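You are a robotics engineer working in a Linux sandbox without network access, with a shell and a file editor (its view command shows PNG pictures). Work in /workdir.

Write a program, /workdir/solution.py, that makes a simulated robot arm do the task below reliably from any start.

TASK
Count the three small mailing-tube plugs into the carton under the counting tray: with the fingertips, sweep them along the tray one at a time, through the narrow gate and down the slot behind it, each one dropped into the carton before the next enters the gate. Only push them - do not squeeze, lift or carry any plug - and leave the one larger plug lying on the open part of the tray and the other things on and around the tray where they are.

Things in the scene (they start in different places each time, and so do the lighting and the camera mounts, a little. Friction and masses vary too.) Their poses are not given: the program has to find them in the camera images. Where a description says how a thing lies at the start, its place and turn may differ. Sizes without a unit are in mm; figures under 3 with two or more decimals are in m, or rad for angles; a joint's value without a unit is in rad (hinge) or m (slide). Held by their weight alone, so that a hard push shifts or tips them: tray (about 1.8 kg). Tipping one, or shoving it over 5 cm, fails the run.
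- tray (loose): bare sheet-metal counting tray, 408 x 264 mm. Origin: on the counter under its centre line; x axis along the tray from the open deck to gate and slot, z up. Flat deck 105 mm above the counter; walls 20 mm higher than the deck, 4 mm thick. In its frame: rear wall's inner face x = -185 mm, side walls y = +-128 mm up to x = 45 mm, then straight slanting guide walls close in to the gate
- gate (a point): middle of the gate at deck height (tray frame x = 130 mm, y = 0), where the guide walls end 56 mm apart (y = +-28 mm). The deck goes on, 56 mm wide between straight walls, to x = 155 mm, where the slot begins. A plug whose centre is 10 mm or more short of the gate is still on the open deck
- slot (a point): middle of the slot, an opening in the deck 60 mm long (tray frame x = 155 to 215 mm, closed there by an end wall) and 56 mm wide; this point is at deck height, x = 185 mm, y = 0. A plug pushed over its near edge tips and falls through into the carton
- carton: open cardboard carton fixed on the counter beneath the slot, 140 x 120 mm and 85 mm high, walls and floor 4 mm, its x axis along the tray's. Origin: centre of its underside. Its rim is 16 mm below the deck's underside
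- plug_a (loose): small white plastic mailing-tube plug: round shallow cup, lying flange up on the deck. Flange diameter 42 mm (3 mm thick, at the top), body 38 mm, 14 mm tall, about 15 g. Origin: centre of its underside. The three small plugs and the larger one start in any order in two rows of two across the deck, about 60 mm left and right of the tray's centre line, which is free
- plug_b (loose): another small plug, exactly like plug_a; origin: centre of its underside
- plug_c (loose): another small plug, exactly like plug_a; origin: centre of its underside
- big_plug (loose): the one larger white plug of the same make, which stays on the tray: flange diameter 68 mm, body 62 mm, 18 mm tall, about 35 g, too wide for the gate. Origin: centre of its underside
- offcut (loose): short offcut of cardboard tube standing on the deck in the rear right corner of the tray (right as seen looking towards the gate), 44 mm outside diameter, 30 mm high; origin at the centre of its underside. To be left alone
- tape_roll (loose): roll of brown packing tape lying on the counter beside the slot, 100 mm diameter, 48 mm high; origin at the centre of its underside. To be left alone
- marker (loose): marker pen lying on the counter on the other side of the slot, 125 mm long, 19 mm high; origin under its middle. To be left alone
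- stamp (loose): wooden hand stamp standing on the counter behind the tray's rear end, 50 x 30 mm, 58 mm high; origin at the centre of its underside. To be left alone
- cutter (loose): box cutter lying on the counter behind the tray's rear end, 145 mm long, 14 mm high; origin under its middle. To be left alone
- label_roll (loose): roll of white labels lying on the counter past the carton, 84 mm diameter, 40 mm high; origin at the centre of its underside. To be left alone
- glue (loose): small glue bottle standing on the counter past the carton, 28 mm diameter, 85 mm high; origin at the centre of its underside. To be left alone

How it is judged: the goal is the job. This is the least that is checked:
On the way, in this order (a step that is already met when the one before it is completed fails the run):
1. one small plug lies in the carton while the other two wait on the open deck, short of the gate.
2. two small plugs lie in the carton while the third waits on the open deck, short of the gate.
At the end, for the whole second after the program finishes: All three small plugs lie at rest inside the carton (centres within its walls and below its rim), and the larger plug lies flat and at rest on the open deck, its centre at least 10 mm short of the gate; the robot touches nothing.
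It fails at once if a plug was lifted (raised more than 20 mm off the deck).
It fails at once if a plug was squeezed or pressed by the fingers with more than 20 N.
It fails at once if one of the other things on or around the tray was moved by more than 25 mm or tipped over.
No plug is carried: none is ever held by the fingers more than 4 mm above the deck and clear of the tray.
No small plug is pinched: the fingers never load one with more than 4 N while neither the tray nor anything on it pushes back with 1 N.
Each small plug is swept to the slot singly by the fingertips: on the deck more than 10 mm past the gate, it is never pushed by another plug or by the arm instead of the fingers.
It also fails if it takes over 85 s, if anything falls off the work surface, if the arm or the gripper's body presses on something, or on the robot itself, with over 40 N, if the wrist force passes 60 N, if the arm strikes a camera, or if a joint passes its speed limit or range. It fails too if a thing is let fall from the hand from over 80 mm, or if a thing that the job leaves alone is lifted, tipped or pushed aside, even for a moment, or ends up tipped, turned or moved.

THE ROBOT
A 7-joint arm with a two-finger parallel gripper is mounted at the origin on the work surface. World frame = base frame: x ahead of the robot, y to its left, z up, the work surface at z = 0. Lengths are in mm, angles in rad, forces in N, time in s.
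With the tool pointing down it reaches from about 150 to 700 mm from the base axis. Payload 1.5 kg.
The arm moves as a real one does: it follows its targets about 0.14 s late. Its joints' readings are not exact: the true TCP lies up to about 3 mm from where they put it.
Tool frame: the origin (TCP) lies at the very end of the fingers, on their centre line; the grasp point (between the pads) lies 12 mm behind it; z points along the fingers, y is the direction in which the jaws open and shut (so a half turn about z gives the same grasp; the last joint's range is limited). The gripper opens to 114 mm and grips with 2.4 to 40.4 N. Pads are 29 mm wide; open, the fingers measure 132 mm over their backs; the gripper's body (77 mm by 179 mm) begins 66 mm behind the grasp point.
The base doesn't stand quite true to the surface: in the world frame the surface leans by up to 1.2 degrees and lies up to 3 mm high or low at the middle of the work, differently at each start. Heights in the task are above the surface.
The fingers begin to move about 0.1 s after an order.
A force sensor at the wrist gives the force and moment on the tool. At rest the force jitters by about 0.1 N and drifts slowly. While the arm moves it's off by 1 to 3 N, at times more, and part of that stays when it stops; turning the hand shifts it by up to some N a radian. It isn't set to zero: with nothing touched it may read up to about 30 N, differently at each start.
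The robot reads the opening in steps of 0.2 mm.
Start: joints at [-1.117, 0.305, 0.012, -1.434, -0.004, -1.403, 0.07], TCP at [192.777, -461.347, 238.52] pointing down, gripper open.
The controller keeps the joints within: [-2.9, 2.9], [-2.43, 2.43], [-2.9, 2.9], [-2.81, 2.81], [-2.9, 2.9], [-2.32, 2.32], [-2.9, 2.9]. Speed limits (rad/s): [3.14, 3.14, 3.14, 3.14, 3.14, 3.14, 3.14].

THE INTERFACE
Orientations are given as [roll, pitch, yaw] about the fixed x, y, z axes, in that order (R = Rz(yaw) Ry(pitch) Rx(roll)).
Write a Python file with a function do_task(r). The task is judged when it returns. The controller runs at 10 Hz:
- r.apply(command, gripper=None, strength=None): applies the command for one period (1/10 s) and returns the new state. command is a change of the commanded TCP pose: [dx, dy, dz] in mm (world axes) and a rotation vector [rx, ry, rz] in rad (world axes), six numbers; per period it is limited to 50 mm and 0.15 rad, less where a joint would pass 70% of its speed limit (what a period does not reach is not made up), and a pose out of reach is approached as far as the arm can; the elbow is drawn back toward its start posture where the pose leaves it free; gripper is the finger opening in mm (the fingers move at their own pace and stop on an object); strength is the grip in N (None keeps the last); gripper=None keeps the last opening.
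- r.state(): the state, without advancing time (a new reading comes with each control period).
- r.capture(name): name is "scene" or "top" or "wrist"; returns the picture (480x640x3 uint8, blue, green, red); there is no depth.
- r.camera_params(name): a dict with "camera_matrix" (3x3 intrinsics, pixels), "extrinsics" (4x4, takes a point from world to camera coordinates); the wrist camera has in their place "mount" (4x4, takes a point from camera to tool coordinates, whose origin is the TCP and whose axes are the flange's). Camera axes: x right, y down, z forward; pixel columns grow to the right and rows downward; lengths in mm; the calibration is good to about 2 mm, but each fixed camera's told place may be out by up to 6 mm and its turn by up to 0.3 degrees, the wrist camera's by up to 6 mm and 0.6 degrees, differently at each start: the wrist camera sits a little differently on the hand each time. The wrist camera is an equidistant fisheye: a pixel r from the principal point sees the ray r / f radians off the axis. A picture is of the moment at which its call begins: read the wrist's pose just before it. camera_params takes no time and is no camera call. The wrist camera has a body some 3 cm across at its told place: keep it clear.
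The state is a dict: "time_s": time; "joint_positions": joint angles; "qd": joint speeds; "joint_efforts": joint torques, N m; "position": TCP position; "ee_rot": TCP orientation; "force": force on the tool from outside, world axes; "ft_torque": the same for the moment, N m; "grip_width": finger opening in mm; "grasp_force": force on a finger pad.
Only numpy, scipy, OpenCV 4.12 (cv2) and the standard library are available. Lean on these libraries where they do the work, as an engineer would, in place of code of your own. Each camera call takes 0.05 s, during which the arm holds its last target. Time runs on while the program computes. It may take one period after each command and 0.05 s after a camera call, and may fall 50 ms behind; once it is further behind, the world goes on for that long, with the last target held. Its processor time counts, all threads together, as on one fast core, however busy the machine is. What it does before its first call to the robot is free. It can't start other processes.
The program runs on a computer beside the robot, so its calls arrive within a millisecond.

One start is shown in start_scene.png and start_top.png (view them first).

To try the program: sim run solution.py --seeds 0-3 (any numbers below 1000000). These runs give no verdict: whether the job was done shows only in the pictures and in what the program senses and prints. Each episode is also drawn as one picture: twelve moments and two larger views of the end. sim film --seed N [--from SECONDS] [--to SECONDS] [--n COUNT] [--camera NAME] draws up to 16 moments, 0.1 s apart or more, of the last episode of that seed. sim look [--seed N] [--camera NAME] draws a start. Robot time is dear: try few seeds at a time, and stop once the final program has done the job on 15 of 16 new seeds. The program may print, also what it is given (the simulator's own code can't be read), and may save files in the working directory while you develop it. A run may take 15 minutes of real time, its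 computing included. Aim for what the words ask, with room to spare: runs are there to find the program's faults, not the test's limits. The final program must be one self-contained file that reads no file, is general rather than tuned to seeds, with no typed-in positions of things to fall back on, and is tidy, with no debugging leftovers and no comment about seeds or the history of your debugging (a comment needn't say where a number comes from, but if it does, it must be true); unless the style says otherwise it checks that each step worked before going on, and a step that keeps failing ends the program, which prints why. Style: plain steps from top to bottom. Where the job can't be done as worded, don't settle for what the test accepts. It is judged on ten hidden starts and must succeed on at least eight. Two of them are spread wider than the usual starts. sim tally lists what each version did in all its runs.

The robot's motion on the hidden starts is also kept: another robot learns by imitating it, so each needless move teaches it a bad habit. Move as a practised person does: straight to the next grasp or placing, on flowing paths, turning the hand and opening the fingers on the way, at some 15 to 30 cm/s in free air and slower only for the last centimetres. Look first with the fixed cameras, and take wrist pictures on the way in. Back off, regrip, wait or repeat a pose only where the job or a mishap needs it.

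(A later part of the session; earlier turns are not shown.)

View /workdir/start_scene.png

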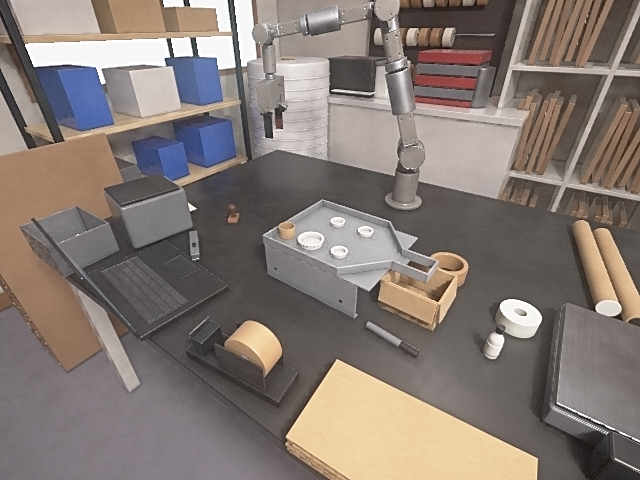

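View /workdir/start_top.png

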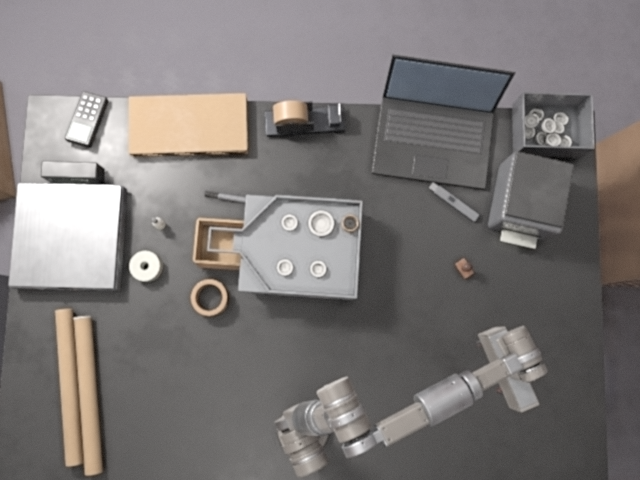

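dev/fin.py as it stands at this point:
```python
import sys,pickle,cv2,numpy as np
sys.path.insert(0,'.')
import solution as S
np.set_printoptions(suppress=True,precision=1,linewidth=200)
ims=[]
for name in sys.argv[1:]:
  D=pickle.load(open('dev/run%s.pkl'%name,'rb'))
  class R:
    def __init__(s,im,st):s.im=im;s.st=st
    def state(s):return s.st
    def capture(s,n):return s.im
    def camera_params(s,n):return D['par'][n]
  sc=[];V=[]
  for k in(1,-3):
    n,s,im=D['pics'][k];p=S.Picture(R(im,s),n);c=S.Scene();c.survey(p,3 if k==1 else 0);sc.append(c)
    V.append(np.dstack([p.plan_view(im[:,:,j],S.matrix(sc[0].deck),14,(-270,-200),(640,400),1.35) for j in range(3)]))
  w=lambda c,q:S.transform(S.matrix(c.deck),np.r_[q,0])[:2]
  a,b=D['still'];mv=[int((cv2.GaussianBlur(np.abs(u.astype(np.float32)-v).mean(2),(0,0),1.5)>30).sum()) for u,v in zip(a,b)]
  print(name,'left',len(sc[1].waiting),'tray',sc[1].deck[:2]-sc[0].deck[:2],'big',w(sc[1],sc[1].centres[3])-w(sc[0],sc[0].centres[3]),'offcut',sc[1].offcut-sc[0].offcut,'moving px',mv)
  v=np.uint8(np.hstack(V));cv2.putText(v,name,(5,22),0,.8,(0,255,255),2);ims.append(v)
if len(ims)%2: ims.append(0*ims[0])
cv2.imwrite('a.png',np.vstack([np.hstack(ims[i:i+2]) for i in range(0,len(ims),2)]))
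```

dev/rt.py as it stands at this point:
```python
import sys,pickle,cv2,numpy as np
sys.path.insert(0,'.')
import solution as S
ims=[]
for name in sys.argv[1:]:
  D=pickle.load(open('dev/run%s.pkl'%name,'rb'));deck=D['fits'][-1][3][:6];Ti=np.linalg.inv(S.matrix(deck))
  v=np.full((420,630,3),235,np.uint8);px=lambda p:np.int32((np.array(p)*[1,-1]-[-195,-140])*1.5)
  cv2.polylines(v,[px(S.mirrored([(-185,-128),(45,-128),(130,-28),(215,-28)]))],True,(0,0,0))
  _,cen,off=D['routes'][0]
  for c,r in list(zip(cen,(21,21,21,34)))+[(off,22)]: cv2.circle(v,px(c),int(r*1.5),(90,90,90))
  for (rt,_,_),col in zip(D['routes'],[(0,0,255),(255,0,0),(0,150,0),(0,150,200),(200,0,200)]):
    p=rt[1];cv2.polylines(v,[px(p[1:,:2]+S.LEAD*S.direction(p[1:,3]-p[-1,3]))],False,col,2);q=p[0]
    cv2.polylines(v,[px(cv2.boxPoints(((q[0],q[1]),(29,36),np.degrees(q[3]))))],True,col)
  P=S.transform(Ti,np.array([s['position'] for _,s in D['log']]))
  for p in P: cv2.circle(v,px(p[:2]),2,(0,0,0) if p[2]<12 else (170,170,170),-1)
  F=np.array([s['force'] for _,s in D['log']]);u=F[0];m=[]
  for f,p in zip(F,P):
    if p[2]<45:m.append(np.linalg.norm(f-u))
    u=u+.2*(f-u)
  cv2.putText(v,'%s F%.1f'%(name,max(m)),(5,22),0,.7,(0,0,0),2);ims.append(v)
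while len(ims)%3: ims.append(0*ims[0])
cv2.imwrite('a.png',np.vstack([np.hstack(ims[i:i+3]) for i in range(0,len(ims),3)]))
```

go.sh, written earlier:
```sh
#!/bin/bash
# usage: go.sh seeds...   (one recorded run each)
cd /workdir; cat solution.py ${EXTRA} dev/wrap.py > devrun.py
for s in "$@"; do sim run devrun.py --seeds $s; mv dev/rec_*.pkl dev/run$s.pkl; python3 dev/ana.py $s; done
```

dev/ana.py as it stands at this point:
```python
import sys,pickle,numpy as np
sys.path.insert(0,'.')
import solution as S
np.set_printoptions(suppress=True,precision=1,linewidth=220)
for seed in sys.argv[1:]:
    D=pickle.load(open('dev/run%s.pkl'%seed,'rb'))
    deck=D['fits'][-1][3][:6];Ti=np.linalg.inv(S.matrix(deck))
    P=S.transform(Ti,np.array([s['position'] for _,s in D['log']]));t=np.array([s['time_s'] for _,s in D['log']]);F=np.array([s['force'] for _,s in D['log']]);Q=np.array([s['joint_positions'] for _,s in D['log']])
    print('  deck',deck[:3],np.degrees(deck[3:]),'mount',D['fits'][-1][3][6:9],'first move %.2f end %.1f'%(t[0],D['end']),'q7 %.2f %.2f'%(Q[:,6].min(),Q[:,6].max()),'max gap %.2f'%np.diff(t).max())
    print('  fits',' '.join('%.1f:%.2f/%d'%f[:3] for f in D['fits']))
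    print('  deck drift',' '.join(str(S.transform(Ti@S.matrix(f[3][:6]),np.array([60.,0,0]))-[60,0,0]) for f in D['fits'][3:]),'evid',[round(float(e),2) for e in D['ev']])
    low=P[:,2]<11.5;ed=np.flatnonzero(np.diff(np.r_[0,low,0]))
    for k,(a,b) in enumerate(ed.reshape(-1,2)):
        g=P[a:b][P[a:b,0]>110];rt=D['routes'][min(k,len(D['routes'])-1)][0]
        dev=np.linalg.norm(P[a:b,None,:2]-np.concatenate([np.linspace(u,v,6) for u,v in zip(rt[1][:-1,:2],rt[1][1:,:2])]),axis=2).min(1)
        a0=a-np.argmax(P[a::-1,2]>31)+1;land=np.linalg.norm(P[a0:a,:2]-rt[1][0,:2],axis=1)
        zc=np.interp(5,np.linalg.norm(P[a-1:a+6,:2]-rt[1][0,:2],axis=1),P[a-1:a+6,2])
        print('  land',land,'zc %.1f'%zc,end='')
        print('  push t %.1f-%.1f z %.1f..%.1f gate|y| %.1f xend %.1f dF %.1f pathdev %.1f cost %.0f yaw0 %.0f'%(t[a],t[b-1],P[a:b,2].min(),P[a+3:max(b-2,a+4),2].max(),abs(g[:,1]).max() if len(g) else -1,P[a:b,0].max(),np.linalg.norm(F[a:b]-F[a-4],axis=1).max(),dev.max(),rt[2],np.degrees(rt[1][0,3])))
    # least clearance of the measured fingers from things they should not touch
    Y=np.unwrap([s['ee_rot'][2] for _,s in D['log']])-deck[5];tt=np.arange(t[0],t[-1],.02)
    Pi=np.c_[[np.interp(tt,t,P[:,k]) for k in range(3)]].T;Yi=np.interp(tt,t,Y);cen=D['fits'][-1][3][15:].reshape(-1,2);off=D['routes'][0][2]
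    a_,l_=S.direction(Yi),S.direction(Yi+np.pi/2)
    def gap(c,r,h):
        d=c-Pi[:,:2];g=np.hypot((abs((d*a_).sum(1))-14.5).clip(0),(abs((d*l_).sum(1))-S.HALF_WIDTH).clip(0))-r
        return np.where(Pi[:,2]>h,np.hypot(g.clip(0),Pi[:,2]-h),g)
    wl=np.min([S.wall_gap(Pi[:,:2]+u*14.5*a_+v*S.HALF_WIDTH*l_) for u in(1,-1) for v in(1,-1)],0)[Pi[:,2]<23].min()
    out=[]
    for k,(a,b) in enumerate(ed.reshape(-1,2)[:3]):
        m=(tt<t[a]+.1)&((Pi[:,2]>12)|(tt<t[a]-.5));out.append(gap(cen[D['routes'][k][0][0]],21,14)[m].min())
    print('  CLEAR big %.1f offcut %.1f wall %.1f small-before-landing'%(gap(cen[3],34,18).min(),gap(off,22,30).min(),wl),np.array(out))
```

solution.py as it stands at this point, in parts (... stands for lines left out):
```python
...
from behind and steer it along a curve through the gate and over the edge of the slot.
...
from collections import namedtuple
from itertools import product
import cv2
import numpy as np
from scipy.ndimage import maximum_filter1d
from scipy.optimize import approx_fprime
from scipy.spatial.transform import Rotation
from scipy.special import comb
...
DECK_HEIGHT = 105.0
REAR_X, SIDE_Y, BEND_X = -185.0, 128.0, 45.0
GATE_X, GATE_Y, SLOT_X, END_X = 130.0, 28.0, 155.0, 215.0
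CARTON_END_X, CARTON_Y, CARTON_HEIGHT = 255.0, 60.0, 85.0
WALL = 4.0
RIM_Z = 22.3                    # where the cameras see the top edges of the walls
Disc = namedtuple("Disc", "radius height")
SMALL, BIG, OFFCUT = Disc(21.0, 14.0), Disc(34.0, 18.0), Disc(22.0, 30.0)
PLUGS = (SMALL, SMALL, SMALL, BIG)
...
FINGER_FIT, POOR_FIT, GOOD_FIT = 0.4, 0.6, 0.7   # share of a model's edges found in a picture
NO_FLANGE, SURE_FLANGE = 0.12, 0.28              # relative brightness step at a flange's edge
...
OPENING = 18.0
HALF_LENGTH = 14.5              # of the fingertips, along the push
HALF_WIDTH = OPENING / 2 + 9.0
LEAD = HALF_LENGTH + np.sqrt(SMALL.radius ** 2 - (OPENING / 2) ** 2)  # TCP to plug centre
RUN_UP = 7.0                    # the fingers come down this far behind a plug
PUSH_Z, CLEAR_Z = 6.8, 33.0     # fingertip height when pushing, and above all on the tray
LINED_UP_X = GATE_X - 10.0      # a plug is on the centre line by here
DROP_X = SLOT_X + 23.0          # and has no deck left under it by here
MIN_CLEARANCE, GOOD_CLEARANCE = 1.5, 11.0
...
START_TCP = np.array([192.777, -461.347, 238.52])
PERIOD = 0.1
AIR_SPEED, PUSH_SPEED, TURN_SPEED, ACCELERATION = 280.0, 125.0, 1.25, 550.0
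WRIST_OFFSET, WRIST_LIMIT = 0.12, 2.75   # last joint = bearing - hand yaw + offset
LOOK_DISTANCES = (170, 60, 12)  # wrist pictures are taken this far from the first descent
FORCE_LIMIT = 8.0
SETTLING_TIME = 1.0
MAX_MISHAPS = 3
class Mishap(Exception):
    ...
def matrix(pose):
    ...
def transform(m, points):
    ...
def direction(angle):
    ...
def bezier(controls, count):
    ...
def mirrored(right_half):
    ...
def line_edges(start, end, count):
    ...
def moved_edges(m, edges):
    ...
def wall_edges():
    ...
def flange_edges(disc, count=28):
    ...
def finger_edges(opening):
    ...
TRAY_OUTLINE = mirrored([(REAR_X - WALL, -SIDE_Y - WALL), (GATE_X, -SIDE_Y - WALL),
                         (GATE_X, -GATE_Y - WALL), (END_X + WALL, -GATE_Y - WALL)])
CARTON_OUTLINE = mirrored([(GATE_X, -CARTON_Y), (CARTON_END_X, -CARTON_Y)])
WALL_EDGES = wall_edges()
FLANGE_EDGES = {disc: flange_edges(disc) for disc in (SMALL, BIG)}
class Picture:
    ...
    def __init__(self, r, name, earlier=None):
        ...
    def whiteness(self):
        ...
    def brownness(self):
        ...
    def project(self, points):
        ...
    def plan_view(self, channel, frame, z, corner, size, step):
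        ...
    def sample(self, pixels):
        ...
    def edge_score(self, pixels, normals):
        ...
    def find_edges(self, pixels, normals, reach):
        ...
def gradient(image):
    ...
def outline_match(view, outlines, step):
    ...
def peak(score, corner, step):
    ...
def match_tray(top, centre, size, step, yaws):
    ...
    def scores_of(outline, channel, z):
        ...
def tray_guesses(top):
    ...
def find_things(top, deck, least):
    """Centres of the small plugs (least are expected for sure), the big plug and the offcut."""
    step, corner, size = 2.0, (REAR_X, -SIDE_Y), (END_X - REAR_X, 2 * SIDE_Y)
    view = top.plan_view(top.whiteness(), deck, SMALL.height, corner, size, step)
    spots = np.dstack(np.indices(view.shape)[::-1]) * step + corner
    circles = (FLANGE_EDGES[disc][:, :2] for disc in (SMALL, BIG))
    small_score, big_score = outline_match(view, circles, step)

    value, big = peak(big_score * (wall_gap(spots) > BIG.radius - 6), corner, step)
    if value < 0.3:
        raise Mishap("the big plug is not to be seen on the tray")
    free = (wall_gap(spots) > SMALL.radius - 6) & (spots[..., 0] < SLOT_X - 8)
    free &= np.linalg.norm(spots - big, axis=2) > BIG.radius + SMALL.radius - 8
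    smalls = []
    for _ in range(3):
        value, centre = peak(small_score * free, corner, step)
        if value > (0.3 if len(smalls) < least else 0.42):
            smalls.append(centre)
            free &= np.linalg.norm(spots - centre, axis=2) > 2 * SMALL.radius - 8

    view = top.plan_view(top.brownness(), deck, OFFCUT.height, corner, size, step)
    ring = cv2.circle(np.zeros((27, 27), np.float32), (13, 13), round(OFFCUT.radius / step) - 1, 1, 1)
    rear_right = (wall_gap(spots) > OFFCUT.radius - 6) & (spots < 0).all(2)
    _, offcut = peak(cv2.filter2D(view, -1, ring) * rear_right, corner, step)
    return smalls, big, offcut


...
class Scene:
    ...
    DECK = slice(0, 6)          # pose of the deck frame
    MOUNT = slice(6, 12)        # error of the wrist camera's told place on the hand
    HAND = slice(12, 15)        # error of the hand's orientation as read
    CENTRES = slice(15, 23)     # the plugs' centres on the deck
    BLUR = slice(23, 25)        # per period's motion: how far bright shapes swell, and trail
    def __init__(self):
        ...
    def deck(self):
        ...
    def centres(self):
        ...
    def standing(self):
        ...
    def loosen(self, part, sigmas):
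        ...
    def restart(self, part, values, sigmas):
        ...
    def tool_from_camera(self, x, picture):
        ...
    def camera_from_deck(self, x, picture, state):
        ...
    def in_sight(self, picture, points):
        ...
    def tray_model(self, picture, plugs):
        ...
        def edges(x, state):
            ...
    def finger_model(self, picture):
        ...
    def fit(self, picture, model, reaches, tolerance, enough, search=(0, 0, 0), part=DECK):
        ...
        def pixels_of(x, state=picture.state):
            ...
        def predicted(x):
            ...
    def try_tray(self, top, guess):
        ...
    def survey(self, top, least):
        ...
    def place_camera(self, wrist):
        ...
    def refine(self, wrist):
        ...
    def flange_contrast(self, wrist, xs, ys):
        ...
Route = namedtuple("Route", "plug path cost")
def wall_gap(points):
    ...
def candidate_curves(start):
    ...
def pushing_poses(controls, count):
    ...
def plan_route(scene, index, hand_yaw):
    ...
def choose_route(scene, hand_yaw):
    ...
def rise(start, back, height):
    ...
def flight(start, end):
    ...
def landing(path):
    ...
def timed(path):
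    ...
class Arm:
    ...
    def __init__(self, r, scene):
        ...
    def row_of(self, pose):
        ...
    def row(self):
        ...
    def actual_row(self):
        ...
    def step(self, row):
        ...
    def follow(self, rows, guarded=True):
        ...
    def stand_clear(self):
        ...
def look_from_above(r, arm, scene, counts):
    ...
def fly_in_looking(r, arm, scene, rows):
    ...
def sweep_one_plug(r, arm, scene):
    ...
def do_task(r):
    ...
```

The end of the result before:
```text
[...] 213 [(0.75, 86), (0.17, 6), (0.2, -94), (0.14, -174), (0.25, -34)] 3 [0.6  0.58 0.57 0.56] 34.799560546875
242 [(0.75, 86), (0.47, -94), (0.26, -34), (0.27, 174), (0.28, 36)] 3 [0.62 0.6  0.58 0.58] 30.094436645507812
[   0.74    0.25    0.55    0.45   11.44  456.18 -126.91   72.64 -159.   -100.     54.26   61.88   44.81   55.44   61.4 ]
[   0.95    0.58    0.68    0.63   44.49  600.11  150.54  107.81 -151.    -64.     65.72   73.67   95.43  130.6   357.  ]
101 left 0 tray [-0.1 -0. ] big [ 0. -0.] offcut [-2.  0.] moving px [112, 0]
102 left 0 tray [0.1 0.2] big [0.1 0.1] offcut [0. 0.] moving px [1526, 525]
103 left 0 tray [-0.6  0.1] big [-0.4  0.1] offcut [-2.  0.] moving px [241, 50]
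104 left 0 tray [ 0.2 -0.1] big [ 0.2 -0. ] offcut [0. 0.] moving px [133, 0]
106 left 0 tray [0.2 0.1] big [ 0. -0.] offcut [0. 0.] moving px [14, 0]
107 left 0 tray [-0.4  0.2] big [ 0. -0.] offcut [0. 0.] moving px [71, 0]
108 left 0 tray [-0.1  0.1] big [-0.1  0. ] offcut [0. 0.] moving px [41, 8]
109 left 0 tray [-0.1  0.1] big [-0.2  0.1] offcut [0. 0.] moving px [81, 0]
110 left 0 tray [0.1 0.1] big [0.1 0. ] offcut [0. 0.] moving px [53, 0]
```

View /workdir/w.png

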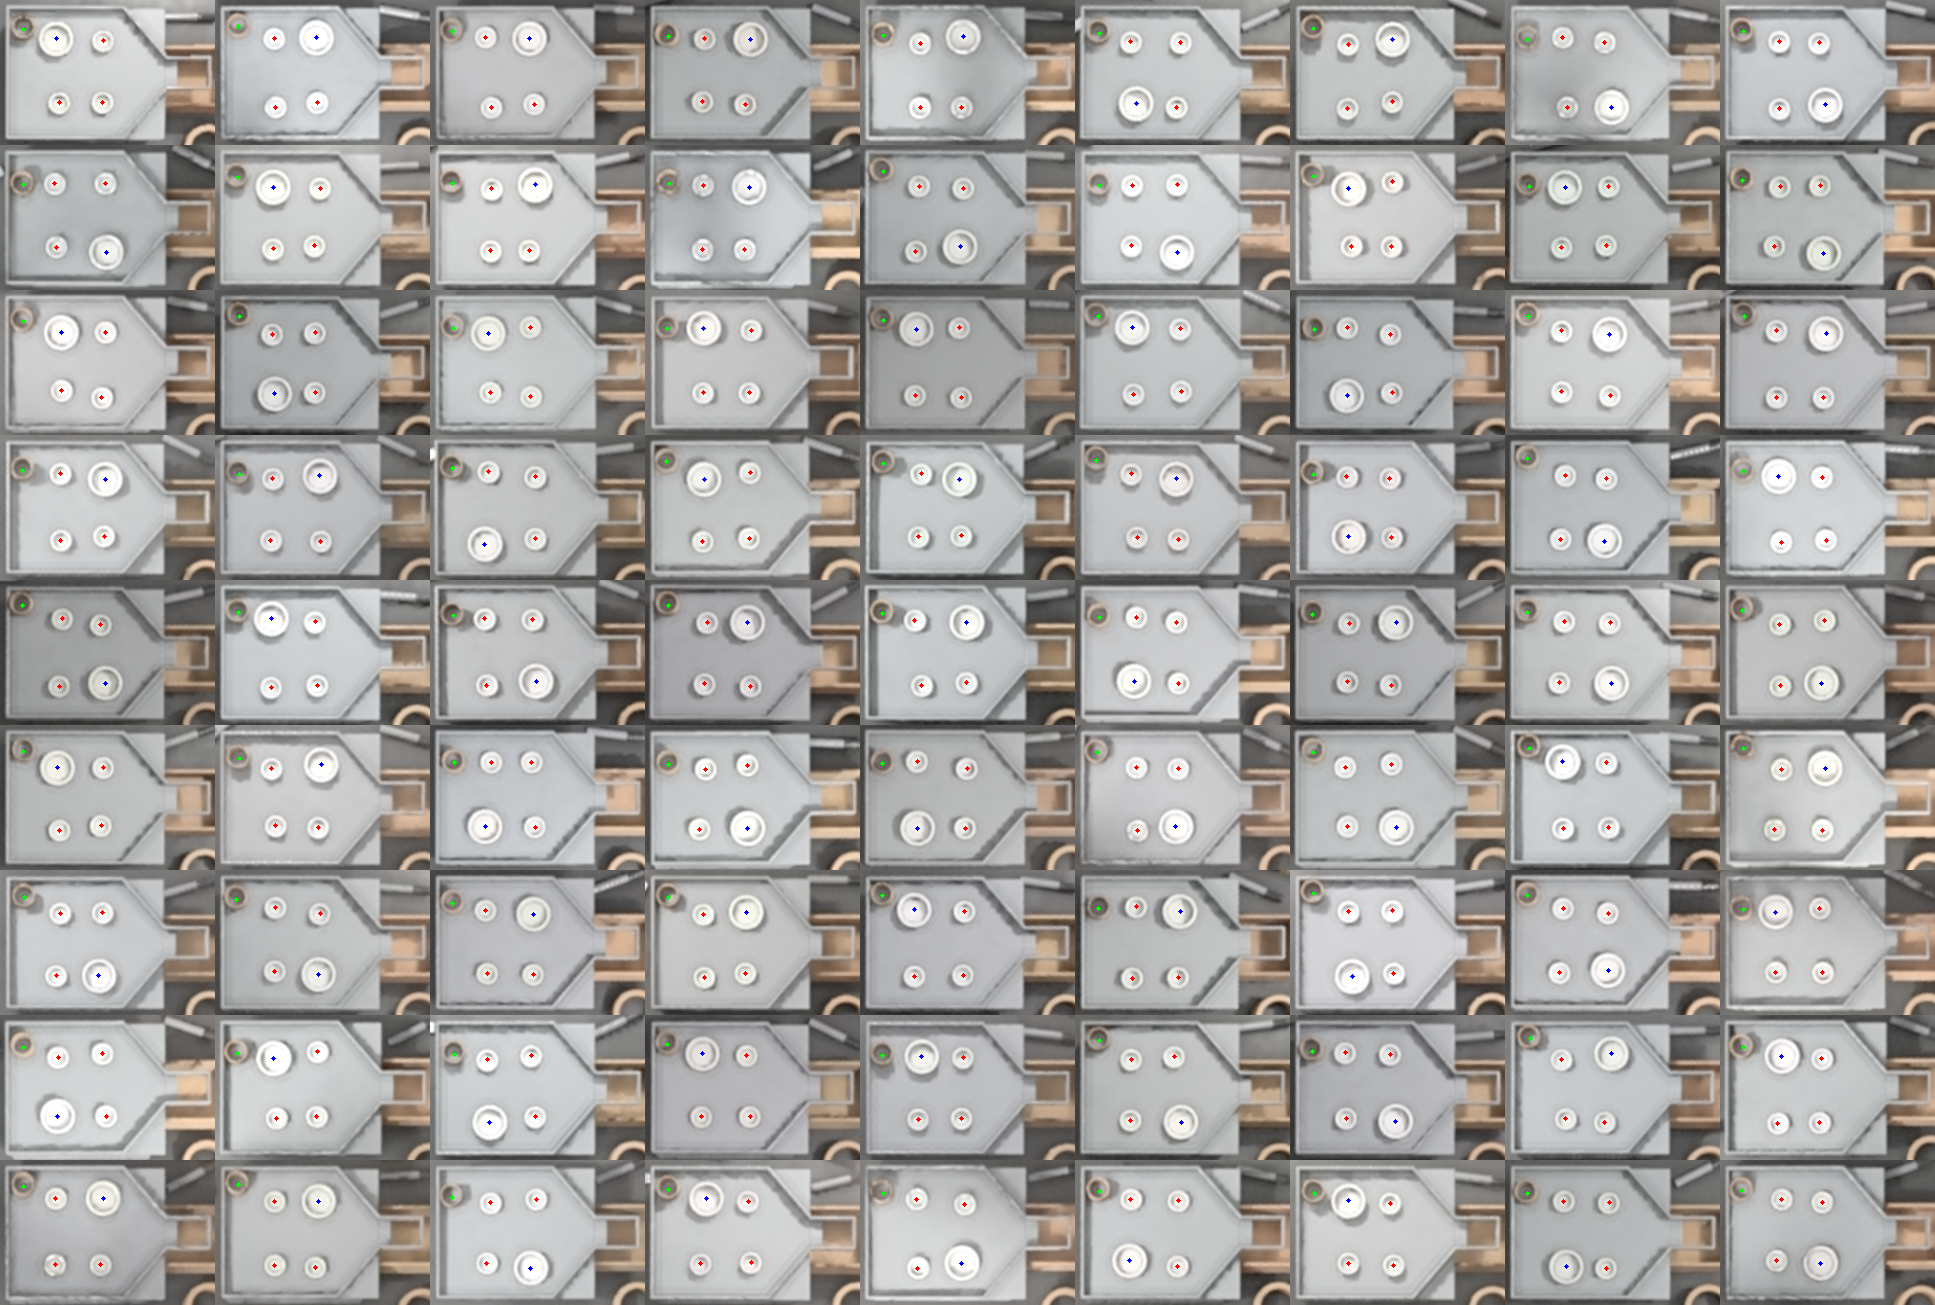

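```bash
cd /workdir; cat > dev/t10.py <<'E'
import sys,pickle,cv2,numpy as np,glob
sys.path.insert(0,'.')
import solution as S
np.set_printoptions(suppress=True,precision=1,linewidth=220)
class R:
    def __init__(s,im,st):s.im=im;s.st=st
    def state(s):return s.st
    def capture(s,n):return s.im
    def camera_params(s,n):return D['par'][n]
ims=[]
for name in (101,102,103,104,107,108,109,110):
    D=pickle.load(open('dev/run%d.pkl'%name,'rb'));L=[s for _,s in D['log']];t=np.array([s['time_s'] for s in L])
    n,s,im=D['pics'][1];sc=S.Scene();sc.survey(S.Picture(R(im,s),n),3)
    n,s,im=D['pics'][4];p=S.Picture(R(im,s),n,L[np.argmin(abs(t-s['time_s']))-1]);sc.x=D['fits'][5][3].copy()
    g=np.dstack(np.meshgrid(np.arange(-40,40,.2),np.arange(-40,40,.2)))+sc.offcut;P=np.c_[g.reshape(-1,2),np.full(160000,30)]
    a,b=[p.project(S.transform(sc.camera_from_deck(sc.x,p,st),P)) for st in(p.state,p.earlier)]
    v=cv2.remap(im,np.float32(a-sc.x[24]*(a-b)).reshape(400,400,2),None,cv2.INTER_CUBIC);cv2.circle(v,(200,200),110,(0,255,0));ims.append(v)
cv2.imwrite('a.png',np.vstack([np.hstack(ims[:4]),np.hstack(ims[4:])]))
if len(sys.argv)>1:
  res=[]
  for f in sorted(glob.glob('dev/looks/top*.png')):
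    sc=S.Scene();sc.survey(S.Picture(R(cv2.imread(f),s),'top'),3);yaw=-1.17-sc.deck[5];c=[]
    while sc.waiting: r=S.choose_route(sc,yaw);yaw=r.path[-1,3];sc.waiting.remove(r.plug);c.append(r.cost)
    res.append((round(max(c)),f[-7:-4],sc.centres[r.plug],sc.centres[3],sc.offcut,np.degrees(r.path[0,3]-r.path[-1,3]).round()))
  for q in sorted(res,key=lambda q:-q[0])[:10]: print(*q)
E
python3 dev/t10.py 1
```

View /workdir/a.png

```text
570 201 [-90.5 -72.1] [ -1.3 -69.5] [-157.  -84.] -32.0
318 231 [-88.8 -69.7] [  2.6 -59.5] [-159.  -98.] -20.0
313 271 [-89.2 -70. ] [  5.2 -70. ] [-155.  -94.] -24.0
304 200 [-82.8 -69.6] [  2.7 -70.1] [-155.  -94.] 56.0
242 237 [-92.8 -69.6] [11.  56.4] [-155.  -76.] 52.0
228 230 [-78.9 -68.2] [ -1.5 -57.9] [-155.  -90.] 52.0
205 268 [-90.9 -71.7] [11.  66.4] [-159.  -74.] 44.0
202 225 [-88.7 -65.7] [ 11.2 -59.6] [-153.  -94.] 88.0
201 276 [-89.1 -68.1] [-92.8  55.9] [-153.  -86.] -44.0
197 239 [-92.7 -65.8] [ 12.8 -61.7] [-157.  -80.] 60.0
```

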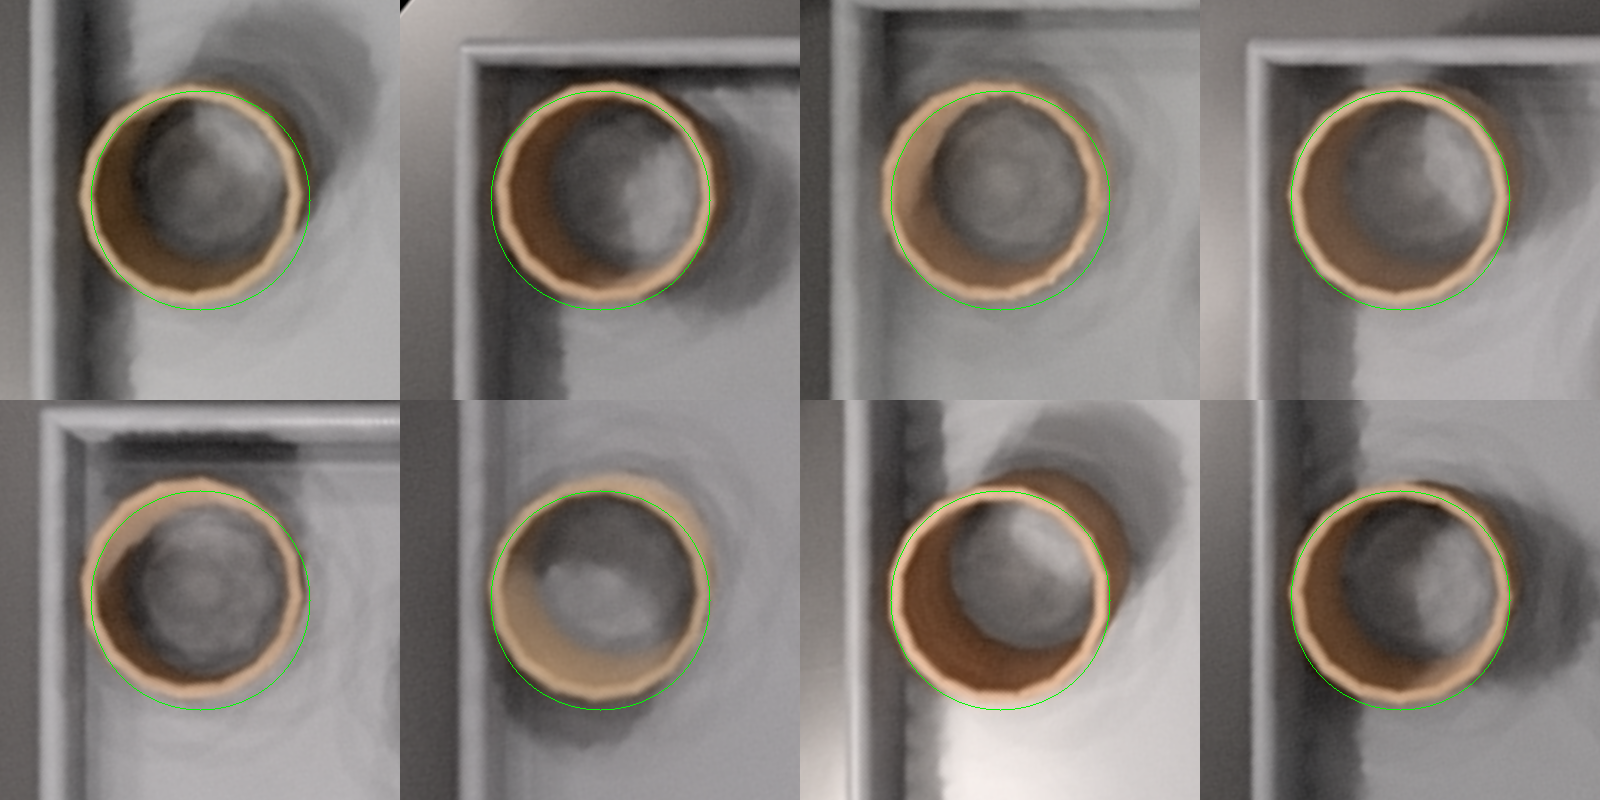

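```bash
cd /workdir; python3 - <<'E'
exec(open('dev/edit.py').read())
rep("    view = top.plan_view(top.brownness(), deck, OFFCUT.height, corner, size, step)\n","    # The offcut shows its side as well as its rim, so it is matched part of the way up.\n    view = top.plan_view(top.brownness(), deck, 0.6 * OFFCUT.height, corner, size, step)\n")
save()
E
dev/go.sh 201 231 200 | grep -v -e '^1 run' -e drawn -e 'deck drift' -e printed; python3 dev/fin.py 201 231 200; python3 dev/rt.py 201 231 200
```

View /workdir/a.png

```text
seed 201: ran (22.09 s, 0.59 s of it while the program computed)
  peaks (forces smoothed over 0.04 s; joint_speed as a share of its limit): {'wrist_N': 2.48, 'joint_speed': 0.44}
    Three small plugs swept into the carton.
  deck [511.9 -26.1 101.4] [-0.2 -0.4 93. ] mount [ 0.4  0.8 -4.3] first move 0.79 end 17.1 q7 0.07 2.34 max gap 0.15
  fits 0.0:0.95/66 0.1:0.92/264 0.1:0.92/264 0.1:0.95/376 2.1:1.00/87 2.5:1.00/132 2.9:0.99/180 4.6:0.99/119 9.4:0.98/125 14.4:0.98/107
  land [2.4 2.1] zc 8.6  push t 3.5-5.8 z 5.9..6.7 gate|y| 0.8 xend 144.9 dF 2.0 pathdev 1.6 cost 72 yaw0 -216
  land [3.  2.3] zc 7.0  push t 7.7-10.6 z 3.6..6.8 gate|y| 1.6 xend 145.1 dF 1.6 pathdev 3.9 cost 67 yaw0 -192
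  land [1.6 3.1] zc 5.8  push t 12.6-15.5 z 2.7..8.7 gate|y| 1.9 xend 144.1 dF 2.2 pathdev 2.2 cost 365 yaw0 -128
  CLEAR big 6.2 offcut 2.1 wall 0.0 small-before-landing [2.9 3.  3.8]
seed 231: ran (23.87 s, 1.37 s of it while the program computed)
  peaks (forces smoothed over 0.04 s; joint_speed as a share of its limit): {'wrist_N': 1.95, 'joint_speed': 0.5}
    Three small plugs swept into the carton.
  deck [505.6  65.5 105.4] [ 0.2  0.4 87. ] mount [-2.3 -0.2  1.8] first move 1.57 end 18.9 q7 0.07 2.67 max gap 0.15
  fits 0.0:0.95/66 0.1:0.81/264 0.1:0.81/264 0.1:0.88/376 3.2:1.00/64 3.6:0.97/122 4.0:1.00/184 5.7:0.97/115 10.5:0.99/115 16.2:0.97/106
  land [0.8 1.6] zc 6.2  push t 4.6-7.0 z 5.2..6.8 gate|y| 1.8 xend 149.6 dF 2.2 pathdev 5.4 cost 73 yaw0 -212
  land [0.1 2.9] zc 7.2  push t 8.8-11.7 z 4.5..6.9 gate|y| 1.6 xend 146.7 dF 2.3 pathdev 2.8 cost 62 yaw0 -188
  land [5.6 3. ] zc 5.9  push t 13.8-17.4 z 2.8..7.0 gate|y| 1.2 xend 145.8 dF 2.5 pathdev 4.1 cost 282 yaw0 -92
  CLEAR big 9.8 offcut 20.7 wall 2.6 small-before-landing [4.9 1.9 4.6]
seed 200: ran (22.42 s, 0.82 s of it while the program computed)
  peaks (forces smoothed over 0.04 s; joint_speed as a share of its limit): {'wrist_N': 2.02, 'joint_speed': 0.46}
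    Three small plugs swept into the carton.
  deck [494.8  85.5 105. ] [ -0.7   0.3 105.5] mount [-1.1  0.6 -3.9] first move 0.96 end 17.4 q7 0.07 2.33 max gap 0.15
  fits 0.0:0.97/66 0.1:0.92/264 0.1:0.92/264 0.1:0.96/376 2.5:1.00/69 2.9:0.98/108 3.3:0.99/162 5.0:0.98/120 9.7:0.99/120 14.7:0.99/106
  land [0.9 0.5] zc 8.1  push t 3.9-6.1 z 6.2..6.7 gate|y| 0.9 xend 148.5 dF 2.2 pathdev 4.1 cost 65 yaw0 -220
  land [2.4 3.8] zc 6.7  push t 8.0-10.8 z 3.6..6.8 gate|y| 0.7 xend 146.4 dF 1.7 pathdev 3.2 cost 67 yaw0 -192
  land [3.4 2. ] zc 6.9  push t 12.8-15.9 z 2.8..8.6 gate|y| 2.7 xend 145.6 dF 2.0 pathdev 3.2 cost 245 yaw0 -128
  CLEAR big 12.5 offcut 2.1 wall 2.4 small-before-landing [4.3 2.5 4.2]
201 left 0 tray [-0.1 -0.2] big [-0.  -0.1] offcut [0. 0.] moving px [24, 0]
231 left 0 tray [-0.1  0.1] big [-0.1  0.2] offcut [0. 0.] moving px [22, 5]
200 left 0 tray [-0.3 -0.1] big [-0.3 -0. ] offcut [ 0. -2.] moving px [36, 0]
```

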